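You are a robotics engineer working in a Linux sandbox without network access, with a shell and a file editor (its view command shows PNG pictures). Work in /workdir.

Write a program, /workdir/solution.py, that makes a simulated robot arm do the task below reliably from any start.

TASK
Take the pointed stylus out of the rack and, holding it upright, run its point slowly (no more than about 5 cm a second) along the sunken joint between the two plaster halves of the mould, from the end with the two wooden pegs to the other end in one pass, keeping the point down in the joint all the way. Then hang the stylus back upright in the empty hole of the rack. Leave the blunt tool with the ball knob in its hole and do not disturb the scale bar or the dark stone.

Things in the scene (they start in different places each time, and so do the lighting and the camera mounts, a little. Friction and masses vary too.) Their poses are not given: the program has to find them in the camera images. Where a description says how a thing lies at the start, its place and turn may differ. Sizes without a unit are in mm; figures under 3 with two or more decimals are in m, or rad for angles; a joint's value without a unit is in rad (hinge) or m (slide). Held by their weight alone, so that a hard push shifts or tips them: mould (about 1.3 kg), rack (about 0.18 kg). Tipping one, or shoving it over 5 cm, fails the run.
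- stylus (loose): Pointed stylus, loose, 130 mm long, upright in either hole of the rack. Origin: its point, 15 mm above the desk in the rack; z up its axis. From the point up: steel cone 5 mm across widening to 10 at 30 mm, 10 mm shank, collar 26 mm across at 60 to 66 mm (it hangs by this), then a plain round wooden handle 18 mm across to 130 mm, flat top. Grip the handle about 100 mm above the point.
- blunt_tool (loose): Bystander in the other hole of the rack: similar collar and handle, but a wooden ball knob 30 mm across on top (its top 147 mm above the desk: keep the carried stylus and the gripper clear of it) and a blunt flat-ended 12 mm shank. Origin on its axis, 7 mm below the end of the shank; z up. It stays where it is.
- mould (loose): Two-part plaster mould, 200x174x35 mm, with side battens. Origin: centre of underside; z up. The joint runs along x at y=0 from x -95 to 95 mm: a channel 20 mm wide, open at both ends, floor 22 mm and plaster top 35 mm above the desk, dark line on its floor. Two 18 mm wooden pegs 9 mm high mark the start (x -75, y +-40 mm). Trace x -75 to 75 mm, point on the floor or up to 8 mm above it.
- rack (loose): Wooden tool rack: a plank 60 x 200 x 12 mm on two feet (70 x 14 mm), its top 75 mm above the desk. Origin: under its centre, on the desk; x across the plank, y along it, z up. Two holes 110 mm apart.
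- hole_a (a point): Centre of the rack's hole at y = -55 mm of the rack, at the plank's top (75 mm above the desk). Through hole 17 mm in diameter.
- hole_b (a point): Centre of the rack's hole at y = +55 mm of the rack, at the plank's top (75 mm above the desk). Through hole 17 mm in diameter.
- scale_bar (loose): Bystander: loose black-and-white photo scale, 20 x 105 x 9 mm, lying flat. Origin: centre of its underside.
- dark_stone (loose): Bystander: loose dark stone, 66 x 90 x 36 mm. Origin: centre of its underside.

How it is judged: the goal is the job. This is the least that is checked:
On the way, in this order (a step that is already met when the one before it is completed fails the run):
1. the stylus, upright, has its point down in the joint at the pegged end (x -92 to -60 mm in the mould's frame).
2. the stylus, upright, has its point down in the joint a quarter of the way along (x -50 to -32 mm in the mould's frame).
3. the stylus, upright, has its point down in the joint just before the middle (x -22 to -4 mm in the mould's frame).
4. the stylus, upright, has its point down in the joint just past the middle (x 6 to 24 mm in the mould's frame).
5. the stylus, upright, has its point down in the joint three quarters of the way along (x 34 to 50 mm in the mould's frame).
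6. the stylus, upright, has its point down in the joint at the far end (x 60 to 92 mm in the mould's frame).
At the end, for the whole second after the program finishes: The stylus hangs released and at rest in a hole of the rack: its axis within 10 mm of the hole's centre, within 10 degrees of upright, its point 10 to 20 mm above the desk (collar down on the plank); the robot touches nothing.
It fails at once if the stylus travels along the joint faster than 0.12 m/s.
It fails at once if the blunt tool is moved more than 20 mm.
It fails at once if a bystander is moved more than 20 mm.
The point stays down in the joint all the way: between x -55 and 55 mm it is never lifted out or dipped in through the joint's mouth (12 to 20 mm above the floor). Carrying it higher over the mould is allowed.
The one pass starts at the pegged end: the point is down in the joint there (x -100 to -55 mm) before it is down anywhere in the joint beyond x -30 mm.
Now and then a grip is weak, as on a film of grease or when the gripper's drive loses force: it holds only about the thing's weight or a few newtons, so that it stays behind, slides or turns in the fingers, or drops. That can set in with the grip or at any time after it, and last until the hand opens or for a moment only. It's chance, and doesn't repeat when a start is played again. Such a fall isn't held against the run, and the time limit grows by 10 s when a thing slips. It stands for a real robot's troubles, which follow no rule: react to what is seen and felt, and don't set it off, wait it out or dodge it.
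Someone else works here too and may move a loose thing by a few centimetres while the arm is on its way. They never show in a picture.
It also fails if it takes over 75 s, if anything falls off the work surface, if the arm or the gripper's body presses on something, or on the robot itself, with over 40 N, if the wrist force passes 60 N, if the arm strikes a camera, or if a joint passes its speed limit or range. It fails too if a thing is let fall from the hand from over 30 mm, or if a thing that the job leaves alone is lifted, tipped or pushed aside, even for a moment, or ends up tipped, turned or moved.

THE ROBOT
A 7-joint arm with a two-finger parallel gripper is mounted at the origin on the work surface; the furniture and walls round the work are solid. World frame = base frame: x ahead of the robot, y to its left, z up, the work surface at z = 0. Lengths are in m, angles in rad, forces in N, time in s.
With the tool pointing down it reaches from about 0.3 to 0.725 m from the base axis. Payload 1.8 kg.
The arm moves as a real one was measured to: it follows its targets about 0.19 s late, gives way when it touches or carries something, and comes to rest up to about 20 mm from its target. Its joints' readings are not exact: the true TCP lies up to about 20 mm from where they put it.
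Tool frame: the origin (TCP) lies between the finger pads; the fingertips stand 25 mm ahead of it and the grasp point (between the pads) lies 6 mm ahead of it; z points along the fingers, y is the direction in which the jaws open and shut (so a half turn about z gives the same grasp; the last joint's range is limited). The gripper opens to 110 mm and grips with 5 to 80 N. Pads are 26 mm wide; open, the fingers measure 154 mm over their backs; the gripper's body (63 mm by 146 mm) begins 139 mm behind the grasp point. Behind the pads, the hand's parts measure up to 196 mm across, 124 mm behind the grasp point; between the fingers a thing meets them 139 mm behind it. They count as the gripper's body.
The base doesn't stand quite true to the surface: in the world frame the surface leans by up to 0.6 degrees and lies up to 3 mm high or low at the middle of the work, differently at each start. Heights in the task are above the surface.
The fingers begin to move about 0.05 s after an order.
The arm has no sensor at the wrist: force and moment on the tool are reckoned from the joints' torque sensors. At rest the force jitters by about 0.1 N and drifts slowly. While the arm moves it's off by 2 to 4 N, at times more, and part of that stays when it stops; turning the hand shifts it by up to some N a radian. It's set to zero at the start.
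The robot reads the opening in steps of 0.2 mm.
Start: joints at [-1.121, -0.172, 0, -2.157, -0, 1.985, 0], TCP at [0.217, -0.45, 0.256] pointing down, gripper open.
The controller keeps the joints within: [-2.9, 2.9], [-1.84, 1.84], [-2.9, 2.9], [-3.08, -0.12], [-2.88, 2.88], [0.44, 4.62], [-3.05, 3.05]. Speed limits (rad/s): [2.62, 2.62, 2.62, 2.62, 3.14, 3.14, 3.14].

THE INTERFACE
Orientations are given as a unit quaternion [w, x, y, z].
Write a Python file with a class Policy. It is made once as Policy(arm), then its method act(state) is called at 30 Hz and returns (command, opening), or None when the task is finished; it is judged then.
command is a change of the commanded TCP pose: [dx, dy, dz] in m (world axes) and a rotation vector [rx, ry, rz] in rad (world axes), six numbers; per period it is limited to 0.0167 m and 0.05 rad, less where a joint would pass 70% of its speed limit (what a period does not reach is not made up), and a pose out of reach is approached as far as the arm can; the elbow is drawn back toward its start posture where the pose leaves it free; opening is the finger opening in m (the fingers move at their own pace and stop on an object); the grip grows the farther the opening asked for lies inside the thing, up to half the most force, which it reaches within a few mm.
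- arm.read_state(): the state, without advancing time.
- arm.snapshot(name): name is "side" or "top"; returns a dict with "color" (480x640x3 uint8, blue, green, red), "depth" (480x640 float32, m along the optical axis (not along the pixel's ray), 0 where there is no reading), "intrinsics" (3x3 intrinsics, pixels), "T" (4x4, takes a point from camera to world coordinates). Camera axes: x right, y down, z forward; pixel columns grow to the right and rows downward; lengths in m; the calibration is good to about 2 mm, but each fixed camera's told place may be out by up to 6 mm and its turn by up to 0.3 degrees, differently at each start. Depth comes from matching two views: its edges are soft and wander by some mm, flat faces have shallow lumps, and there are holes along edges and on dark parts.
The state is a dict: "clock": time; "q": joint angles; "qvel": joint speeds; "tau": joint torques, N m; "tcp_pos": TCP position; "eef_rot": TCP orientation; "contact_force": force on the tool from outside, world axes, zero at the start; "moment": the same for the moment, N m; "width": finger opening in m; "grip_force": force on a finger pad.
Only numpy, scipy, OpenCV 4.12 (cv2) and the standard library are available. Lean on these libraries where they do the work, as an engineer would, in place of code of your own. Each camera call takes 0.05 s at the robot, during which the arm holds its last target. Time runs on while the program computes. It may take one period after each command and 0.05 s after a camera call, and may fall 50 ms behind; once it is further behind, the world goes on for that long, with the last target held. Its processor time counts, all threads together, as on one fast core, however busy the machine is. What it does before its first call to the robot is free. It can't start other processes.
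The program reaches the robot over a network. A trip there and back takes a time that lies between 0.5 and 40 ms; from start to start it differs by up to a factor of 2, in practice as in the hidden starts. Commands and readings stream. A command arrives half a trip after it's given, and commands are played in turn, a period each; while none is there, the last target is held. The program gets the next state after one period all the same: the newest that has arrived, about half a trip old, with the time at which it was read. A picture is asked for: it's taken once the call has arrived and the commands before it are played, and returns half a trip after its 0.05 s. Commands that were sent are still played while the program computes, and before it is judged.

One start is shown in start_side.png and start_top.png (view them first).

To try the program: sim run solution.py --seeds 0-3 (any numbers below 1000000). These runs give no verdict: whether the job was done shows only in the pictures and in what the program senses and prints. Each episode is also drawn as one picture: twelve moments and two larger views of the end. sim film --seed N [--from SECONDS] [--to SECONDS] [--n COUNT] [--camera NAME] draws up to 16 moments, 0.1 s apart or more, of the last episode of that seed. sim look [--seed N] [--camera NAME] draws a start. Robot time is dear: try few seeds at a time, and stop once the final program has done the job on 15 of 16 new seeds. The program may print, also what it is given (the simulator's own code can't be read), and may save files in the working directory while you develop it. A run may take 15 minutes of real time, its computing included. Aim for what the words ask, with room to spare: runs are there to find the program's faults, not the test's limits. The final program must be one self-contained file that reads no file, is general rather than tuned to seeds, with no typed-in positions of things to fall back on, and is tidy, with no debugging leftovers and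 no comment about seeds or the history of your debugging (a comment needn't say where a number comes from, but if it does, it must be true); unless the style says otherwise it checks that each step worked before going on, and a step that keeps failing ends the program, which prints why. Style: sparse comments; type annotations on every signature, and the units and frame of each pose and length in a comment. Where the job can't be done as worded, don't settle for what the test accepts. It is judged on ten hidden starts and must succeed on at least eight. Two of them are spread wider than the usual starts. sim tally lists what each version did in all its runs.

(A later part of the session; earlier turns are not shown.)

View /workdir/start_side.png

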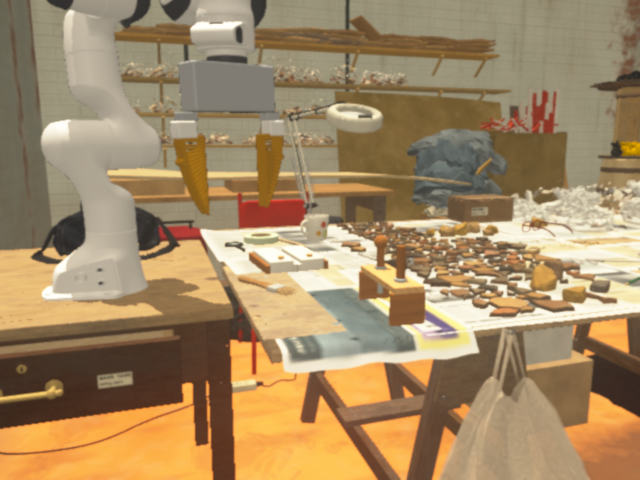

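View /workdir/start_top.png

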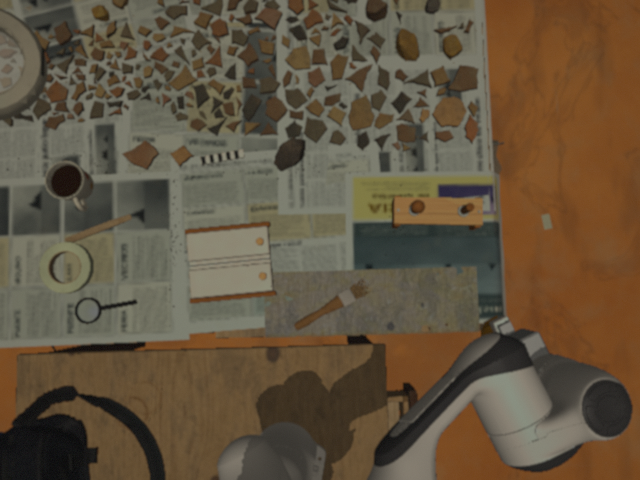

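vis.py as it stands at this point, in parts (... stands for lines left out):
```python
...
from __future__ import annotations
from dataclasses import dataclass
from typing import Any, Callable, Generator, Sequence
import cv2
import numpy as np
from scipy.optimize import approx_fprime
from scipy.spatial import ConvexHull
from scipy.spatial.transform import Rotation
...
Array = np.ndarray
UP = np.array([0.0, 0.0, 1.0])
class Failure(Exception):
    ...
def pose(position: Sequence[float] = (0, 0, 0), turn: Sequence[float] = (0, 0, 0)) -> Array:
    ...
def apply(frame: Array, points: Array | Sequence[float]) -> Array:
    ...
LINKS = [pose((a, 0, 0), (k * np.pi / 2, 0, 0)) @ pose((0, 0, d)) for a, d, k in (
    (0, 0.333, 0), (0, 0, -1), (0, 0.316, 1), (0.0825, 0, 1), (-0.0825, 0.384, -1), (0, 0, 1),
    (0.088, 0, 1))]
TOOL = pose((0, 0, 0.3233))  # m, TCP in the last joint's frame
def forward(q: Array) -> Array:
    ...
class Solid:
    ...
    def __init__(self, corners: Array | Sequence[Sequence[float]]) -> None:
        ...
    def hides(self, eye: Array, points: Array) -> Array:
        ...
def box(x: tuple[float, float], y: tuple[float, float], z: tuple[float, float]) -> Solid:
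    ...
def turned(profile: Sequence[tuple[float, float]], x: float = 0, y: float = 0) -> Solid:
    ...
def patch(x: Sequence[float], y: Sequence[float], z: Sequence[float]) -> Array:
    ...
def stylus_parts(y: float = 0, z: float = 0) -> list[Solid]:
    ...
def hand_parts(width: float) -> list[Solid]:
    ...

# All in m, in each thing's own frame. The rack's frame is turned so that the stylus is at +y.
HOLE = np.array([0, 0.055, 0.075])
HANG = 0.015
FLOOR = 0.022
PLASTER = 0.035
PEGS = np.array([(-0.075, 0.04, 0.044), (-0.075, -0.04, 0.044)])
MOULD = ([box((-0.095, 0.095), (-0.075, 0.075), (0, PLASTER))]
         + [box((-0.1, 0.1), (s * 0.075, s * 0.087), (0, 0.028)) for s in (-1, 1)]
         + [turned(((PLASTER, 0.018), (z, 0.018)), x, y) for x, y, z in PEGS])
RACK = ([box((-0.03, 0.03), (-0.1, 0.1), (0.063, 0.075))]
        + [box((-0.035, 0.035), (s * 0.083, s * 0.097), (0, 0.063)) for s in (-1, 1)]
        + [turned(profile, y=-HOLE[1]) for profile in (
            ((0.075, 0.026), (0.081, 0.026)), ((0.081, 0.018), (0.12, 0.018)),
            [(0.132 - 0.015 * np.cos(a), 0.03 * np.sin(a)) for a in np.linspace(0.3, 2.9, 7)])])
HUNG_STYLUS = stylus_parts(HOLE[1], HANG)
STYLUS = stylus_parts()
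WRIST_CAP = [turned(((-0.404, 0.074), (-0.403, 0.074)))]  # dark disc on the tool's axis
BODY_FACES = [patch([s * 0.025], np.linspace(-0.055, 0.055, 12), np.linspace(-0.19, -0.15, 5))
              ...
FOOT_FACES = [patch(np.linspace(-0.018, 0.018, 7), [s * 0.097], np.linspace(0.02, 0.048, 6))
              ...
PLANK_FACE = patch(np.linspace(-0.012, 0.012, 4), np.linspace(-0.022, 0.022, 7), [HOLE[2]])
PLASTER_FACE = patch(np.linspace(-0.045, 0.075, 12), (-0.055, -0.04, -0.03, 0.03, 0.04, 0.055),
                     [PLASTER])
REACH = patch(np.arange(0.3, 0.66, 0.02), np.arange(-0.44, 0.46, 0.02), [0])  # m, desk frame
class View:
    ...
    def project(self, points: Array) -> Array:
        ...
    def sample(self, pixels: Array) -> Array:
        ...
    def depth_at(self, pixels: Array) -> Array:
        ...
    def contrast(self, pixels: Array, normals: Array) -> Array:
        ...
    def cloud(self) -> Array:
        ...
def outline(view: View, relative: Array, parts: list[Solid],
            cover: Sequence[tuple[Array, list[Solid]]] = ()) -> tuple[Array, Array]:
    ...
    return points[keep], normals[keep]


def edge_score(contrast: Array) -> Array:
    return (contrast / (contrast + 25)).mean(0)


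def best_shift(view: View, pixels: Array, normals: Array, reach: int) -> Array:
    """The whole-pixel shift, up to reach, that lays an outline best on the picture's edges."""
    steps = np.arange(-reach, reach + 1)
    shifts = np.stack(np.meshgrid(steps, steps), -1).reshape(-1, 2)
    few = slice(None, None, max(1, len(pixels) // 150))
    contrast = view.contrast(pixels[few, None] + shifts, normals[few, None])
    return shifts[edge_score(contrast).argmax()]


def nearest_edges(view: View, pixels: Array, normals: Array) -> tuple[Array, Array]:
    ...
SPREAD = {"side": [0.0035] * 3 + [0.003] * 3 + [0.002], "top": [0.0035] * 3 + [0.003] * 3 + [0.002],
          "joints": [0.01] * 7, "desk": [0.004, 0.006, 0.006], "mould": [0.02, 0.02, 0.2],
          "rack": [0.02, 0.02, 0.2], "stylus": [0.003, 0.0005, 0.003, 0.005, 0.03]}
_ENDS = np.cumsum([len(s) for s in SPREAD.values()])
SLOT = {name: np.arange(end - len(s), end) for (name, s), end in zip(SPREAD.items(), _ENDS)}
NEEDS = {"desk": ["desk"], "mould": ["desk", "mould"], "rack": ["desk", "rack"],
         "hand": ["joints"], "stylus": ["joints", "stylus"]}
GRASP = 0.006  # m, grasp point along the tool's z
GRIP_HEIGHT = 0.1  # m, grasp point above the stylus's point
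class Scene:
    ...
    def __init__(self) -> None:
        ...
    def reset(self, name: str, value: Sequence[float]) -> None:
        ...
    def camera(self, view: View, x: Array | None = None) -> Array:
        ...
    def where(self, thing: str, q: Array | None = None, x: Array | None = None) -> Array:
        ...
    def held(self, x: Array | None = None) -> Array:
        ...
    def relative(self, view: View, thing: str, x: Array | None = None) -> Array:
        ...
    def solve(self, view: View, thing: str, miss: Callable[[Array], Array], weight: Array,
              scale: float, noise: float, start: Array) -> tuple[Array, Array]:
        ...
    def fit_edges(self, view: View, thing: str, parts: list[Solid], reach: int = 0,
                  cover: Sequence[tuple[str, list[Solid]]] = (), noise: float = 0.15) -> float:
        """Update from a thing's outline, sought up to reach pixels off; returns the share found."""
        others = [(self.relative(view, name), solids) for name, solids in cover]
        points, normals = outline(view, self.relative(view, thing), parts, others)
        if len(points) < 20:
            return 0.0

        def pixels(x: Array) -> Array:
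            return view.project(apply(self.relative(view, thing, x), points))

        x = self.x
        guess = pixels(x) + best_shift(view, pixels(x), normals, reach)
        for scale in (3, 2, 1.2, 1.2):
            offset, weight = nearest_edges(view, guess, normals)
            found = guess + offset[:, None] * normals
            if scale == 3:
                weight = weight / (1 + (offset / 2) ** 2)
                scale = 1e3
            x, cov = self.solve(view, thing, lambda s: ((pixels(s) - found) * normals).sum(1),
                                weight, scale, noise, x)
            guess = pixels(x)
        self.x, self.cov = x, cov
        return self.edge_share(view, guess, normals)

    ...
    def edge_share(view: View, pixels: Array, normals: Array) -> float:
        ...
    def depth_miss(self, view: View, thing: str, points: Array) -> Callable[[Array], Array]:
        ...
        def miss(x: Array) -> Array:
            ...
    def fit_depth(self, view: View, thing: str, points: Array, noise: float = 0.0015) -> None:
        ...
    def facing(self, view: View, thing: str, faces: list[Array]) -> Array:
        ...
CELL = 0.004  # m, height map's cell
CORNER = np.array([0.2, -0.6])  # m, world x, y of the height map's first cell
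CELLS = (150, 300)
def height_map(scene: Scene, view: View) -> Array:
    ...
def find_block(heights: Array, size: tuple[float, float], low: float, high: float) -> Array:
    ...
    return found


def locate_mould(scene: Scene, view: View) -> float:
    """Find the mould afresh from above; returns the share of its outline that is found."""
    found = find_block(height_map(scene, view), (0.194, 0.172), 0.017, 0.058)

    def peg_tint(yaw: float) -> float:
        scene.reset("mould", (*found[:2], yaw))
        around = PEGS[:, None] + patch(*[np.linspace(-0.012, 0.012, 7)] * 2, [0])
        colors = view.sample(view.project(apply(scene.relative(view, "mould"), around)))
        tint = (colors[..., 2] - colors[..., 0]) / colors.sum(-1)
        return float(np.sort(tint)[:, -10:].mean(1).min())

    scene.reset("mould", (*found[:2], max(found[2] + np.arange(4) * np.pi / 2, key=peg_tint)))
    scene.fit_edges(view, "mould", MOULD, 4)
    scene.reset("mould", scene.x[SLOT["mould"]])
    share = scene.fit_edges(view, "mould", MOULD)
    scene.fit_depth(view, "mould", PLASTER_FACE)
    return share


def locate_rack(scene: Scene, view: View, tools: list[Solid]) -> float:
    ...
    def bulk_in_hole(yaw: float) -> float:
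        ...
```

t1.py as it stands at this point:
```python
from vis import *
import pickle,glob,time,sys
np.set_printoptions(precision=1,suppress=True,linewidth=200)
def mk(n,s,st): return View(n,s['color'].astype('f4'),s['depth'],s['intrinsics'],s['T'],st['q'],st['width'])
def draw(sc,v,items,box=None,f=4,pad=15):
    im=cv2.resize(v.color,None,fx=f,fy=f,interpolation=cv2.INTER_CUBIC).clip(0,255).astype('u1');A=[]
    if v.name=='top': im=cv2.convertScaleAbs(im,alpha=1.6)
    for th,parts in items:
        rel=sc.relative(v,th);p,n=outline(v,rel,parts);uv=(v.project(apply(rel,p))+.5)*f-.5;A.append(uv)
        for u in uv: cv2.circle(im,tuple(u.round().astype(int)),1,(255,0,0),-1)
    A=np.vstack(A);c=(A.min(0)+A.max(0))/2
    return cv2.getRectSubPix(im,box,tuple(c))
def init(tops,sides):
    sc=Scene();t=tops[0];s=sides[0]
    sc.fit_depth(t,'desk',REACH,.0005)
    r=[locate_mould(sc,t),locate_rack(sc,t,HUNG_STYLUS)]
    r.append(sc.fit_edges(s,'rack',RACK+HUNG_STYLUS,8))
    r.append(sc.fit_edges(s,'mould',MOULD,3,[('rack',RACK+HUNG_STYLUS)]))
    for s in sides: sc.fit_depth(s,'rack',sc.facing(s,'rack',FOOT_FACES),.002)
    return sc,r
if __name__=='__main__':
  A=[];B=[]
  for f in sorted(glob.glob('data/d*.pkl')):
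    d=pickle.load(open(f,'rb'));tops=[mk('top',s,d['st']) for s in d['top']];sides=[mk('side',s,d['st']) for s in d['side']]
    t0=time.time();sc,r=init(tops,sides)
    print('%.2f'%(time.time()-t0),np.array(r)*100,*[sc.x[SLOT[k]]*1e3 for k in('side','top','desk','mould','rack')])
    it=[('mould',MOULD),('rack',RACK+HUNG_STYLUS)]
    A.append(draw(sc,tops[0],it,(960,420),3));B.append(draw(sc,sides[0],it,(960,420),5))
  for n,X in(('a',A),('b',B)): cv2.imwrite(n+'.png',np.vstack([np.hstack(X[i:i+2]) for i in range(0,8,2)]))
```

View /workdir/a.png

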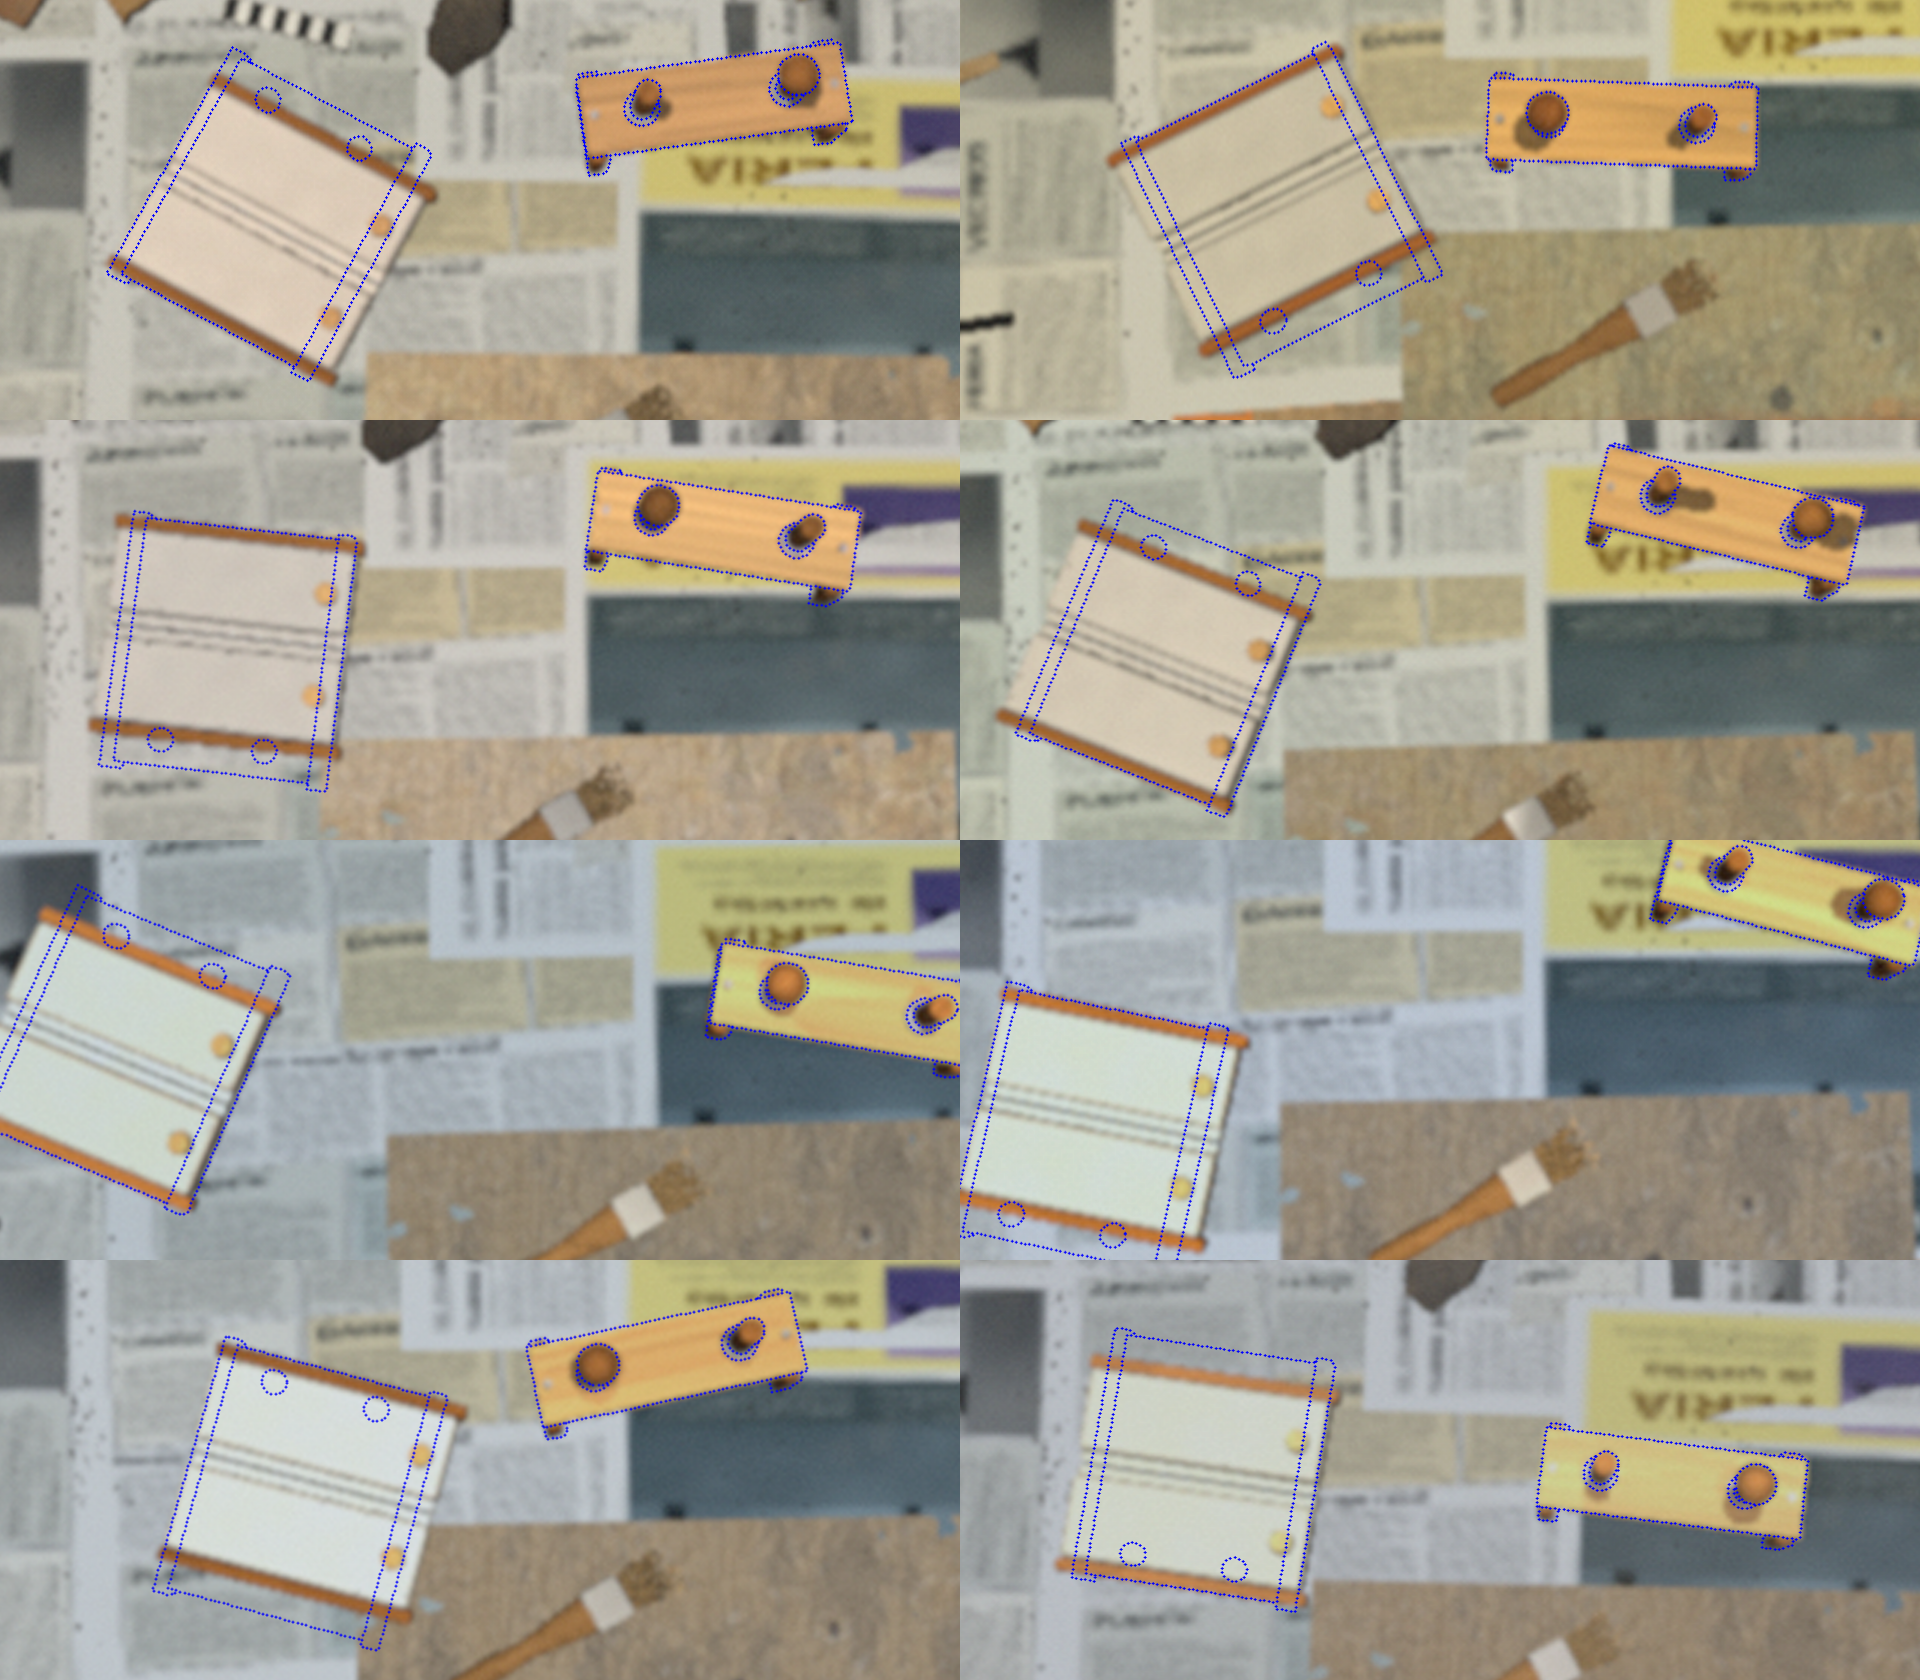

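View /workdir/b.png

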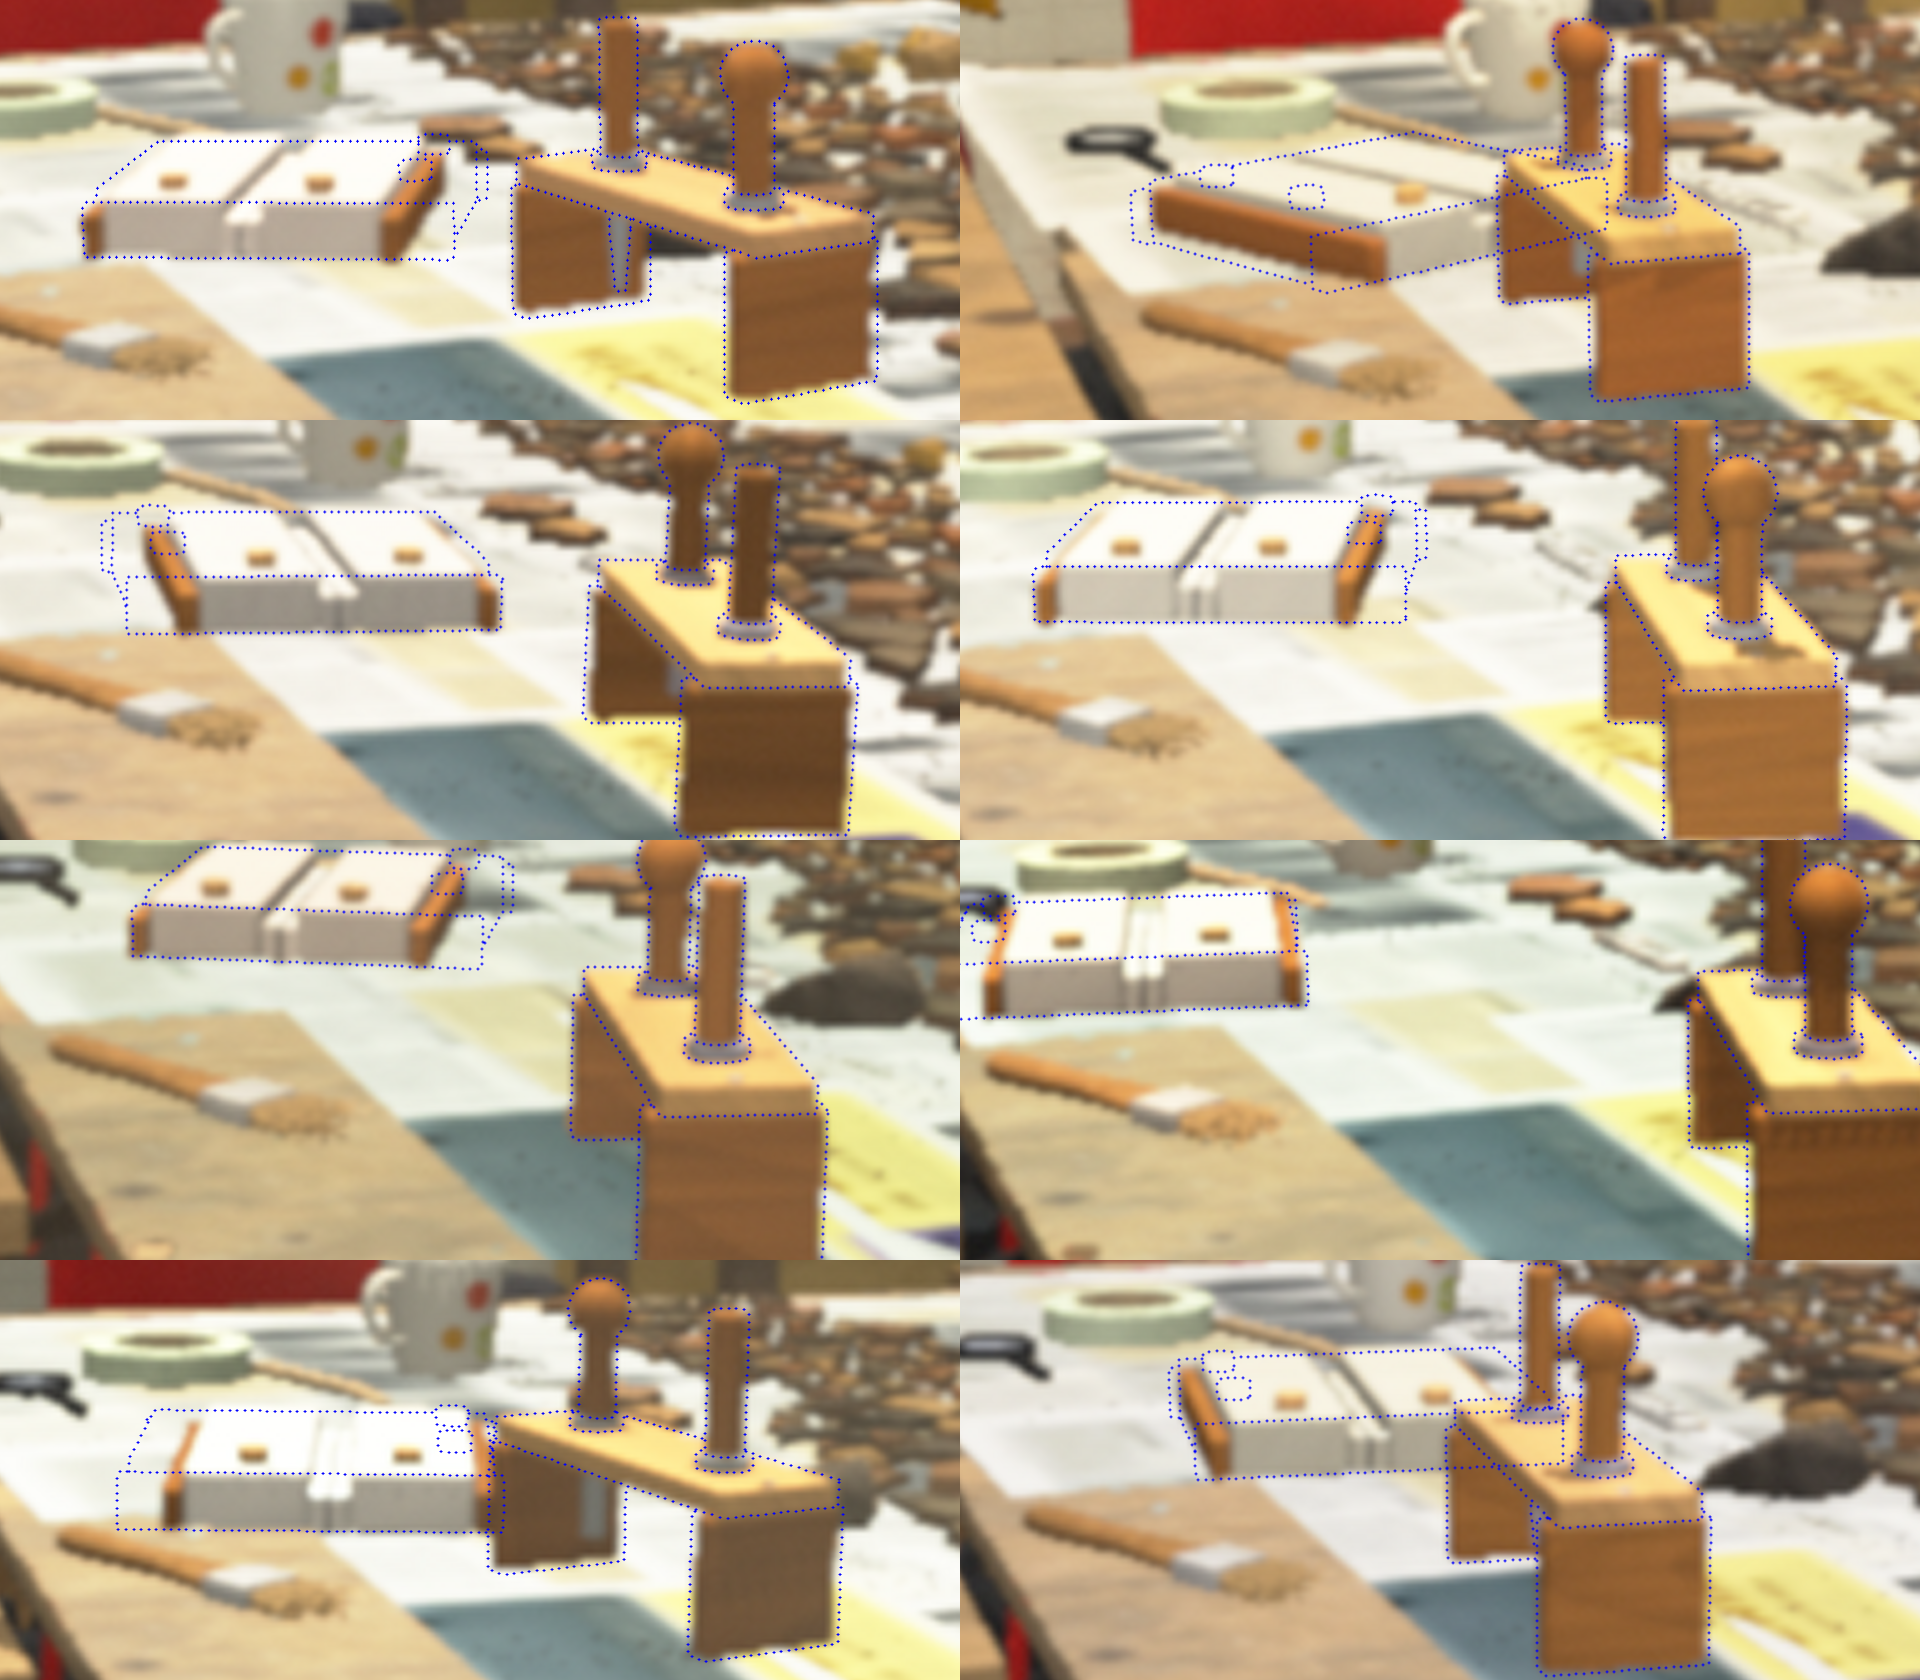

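```bash
cd /workdir; python3 - <<'E'
s=open('vis.py').read()
a=s.index('    def peg_tint');b=s.index('    scene.fit_edges(view, "mould", MOULD, 4)')
s=s[:a]+'''    def batten_edges(yaw: float) -> float:
        scene.reset("mould", (*found[:2], yaw))
        relative = scene.relative(view, "mould")
        points, normals = outline(view, relative, BATTENS)
        return best_shift(view, view.project(apply(relative, points)), normals, 4)[1]

    def peg_tint(yaw: float) -> float:
        scene.reset("mould", (*found[:2], yaw))
        around = PEGS[:, None] + patch(*[np.linspace(-0.012, 0.012, 7)] * 2, [0])
        colors = view.sample(view.project(apply(scene.relative(view, "mould"), around)))
        tint = (colors[..., 2] - colors[..., 0]) / (colors.sum(-1) + 1)
        return float(np.sort(tint)[:, -10:].mean(1).min())

    axis = max(found[2], found[2] + np.pi / 2, key=batten_edges)
    scene.reset("mould", (*found[:2], max(axis, axis + np.pi, key=peg_tint)))
'''+s[b:]
s=s.replace('''MOULD = ([box((-0.095, 0.095), (-0.075, 0.075), (0, PLASTER))]
         + [box((-0.1, 0.1), (s * 0.075, s * 0.087), (0, 0.028)) for s in (-1, 1)]''','''BATTENS = [box((-0.1, 0.1), (s * 0.075, s * 0.087), (0, 0.028)) for s in (-1, 1)]
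MOULD = ([box((-0.095, 0.095), (-0.075, 0.075), (0, PLASTER))] + BATTENS''')
s=s.replace('''reach: int) -> Array:
    """The whole-pixel shift, up to reach, that lays an outline best on the picture's edges."""''','''reach: int) -> tuple[Array, float]:
    """The whole-pixel shift, up to reach, that lays an outline best on edges, and its score."""''')
s=s.replace('''    return shifts[edge_score(contrast).argmax()]''','''    scores = edge_score(contrast)
    return shifts[scores.argmax()], float(scores.max())''').replace("normals, reach)\n        for","normals, reach)[0]\n        for")
open('vis.py','w').write(s)
E
export OMP_NUM_THREADS=1 OPENBLAS_NUM_THREADS=1; python3 -m cProfile -s tottime t1.py | head -32
cat > t2.py <<'E'
from t1 import *
import vis
S=[]
for f in sorted(glob.glob('data/d*.pkl')):
    d=pickle.load(open(f,'rb'));tops=[mk('top',s,d['st']) for s in d['top']];sides=[mk('side',s,d['st']) for s in d['side']]
    S.append((init(tops,sides)[0],tops[0],sides[0]))
def sco(th,parts):
    o=[]
    for k in (1,2):
      t=[]
      for s in S:
        v=s[k];rel=s[0].relative(v,th);p,n=outline(v,rel,parts);t.append(edge_score(v.contrast(v.project(apply(rel,p)),n)))
      o.append(np.mean(t)*1000)
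    return np.array(o)
for h in (.022,.025,.027,.028,.029,.03,.032,.035): print('h',h,sco('mould',[MOULD[0]]+[box((-.1,.1),(s*.075,s*.087),(0,h)) for s in(-1,1)]+MOULD[3:]))
for y in (.085,.088,.09,.091,.092,.093): print('y',y,sco('rack',[RACK[0]]+[box((-.035,.035),(s*(y-.007),s*(y+.007)),(0,.063)) for s in(-1,1)]+RACK[3:]))
E
python3 t2.py
```

View /workdir/b.png

```text
2.10 [95.7 81.9 78.2 77.2] [ 0.9 -1.   1.9 -1.7  1.3 -1.4  1.5] [ 1.6  1.2  1.8 -0.6 -0.   0.1  3.1] [1.7 5.3 2.2] [ 513.1  110.7 1087.3] [ 606.4 -226.4  139.6]
1.85 [89.  91.4 91.1 81.9] [-2.1 -0.2  2.2 -0.6 -2.8 -1.5  1.6] [ 2.3 -1.2  0.1  1.9  1.4  1.3  2.6] [0.3 1.  6.9] [ 443.9  139.9 2015. ] [ 492.5 -129.6 3085.2]
1.58 [87.1 73.9 75.7 75.9] [-0.6 -3.  -2.6  2.  -0.9 -0.6 -0.4] [-1.1 -0.9  3.   0.1 -2.1  0.6  4. ] [-0.8  0.3 -1.5] [ 498.2  108.4 1440.6] [ 569.1 -274.7 2967.2]
1.98 [92.  80.4 76.7 78.9] [ 1.3  0.9 -0.8 -2.6  1.7 -0.9  0.2] [-0.7  0.4 -0.7 -0.8 -0.8 -0.2  2.3] [ 0.2  7.1 -0.4] [ 488.4  141.9 1163.6] [ 586.4 -306.5 6010.8]
1.81 [93.1 82.  89.6 79.4] [-2.3 -0.2  1.4 -2.2  1.2 -0.5  0.7] [ 2.  -1.5  0.9  2.1 -1.3 -2.9  5.1] [ 1.1 -0.9  3.1] [ 479.3  245.1 1149.9] [ 499.9 -312.1 2943.6]
1.83 [95.1 76.7 80.  89.7] [ 1.1  2.5  0.8 -3.6  1.4 -0.4  0.8] [ 0.1  0.3 -3.4 -0.   0.3 -0.3  2.7] [-0.9  5.9  2.6] [ 404.1  177.1 1353.4] [ 564.  -363.3 6007.4]
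2.77 [87.2 88.8 81.4 79.6] [ 1.9  0.5 -1.3 -0.5  0.8 -0.6  0.6] [-1.5  1.1  0.5 -1.6  0.3  0.9  3.3] [ 1.   6.9 -2. ] [ 447.9   70.8 1297.2] [ 532.8 -196.7 3337.2]
2.12 [95.6 87.9 88.7 77.6] [ 1.2  2.5 -0.8 -2.4 -1.9 -0.8  0.8] [-1.2  0.4 -0.9  0.7 -0.9  3.1  1.1] [ 1.9 -0.2  2.8] [ 493.6  130.4 1442.3] [ 493.7 -238.3 6178.6]
2.30 [86.5 73.7 88.  80.3] [-0.   0.5  0.6 -0.2 -1.3 -0.6  1.2] [ 0.4 -0.1 -0.7  0.8  0.5  1.4  2.3] [-0.1 -1.   4.7] [ 420.8  108.2 1855. ] [ 595.2 -261.1 6204.9]
2.30 [96.1 86.6 77.3 82.3] [ 3.3  1.5  0.6 -1.9  2.6 -2.2  1. ] [-0.4  2.  -2.2 -1.6 -1.7  1.1  1.1] [-0.5 -1.5  9.1] [ 459.9   15.1 1841.9] [ 577.6 -198.7  251.3]
2.40 [84.3 83.8 84.9 76.4] [-1.5  2.9 -2.1 -1.4  0.1  1.3 -0.5] [-1.6 -2.3 -3.5  2.5 -1.  -1.8  1.1] [-1.6 -3.2  1.4] [ 450.4   56.9 1102.7] [ 572.8 -283.8 2920.3]
2.24 [89.9 90.5 91.1 90.2] [ 1.2  2.8 -1.8 -1.8  1.5  0.3  0. ] [-2.   0.3 -0.8  1.1  0.3 -0.6  2.9] [2.2 5.5 3.2] [ 455.5  211.9 1224.8] [ 556.8 -179.  6136. ]
         1515144 function calls (1498580 primitive calls) in 58.044 seconds

   Ordered by: internal time

   ncalls  tottime  percall  cumtime  percall filename:lineno(function)
     1464   22.580    0.015   22.580    0.015 _methods.py:98(_clip)
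     1080   17.429    0.016   17.429    0.016 {filter2D}
       24    8.082    0.337    8.082    0.337 {resize}
    25443    1.369    0.000    1.369    0.000 {Rodrigues}
    11928    0.837    0.000    0.837    0.000 {method 'reduce' of 'numpy.ufunc' objects}
    37342    0.541    0.000    0.541    0.000 {method 'astype' of 'numpy.ndarray' objects}
       24    0.439    0.018   18.744    0.781 vis.py:378(find_block)
       24    0.437    0.018    1.584    0.066 vis.py:367(height_map)
     9384    0.401    0.000    0.404    0.000 vis.py:36(apply)
        2    0.373    0.187    0.373    0.187 {imwrite}
    12732    0.327    0.000    0.600    0.000 _linalg.py:557(inv)
       24    0.294    0.012    0.662    0.028 vis.py:163(cloud)
    25443    0.251    0.000    1.886    0.000 vis.py:28(pose)
     8268    0.241    0.000    1.375    0.000 vis.py:264(where)
     2010    0.199    0.000    0.318    0.000 _index_tricks_impl.py:344(__getitem__)
h 0.022 [580.3 655.5]
h 0.025 [578.6 651.1]
h 0.027 [576.4 645.9]
h 0.028 [575.2 644.2]
h 0.029 [573.9 641.9]
h 0.03 [572.8 639.5]
h 0.032 [569.5 630.2]
h 0.035 [563.7 615.6]
y 0.085 [488.6 634.4]
y 0.088 [505.4 651.4]
y 0.09 [514.1 656.4]
y 0.091 [515.2 656.2]
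y 0.092 [512.9 653.6]
y 0.093 [508.1 648.8]
```

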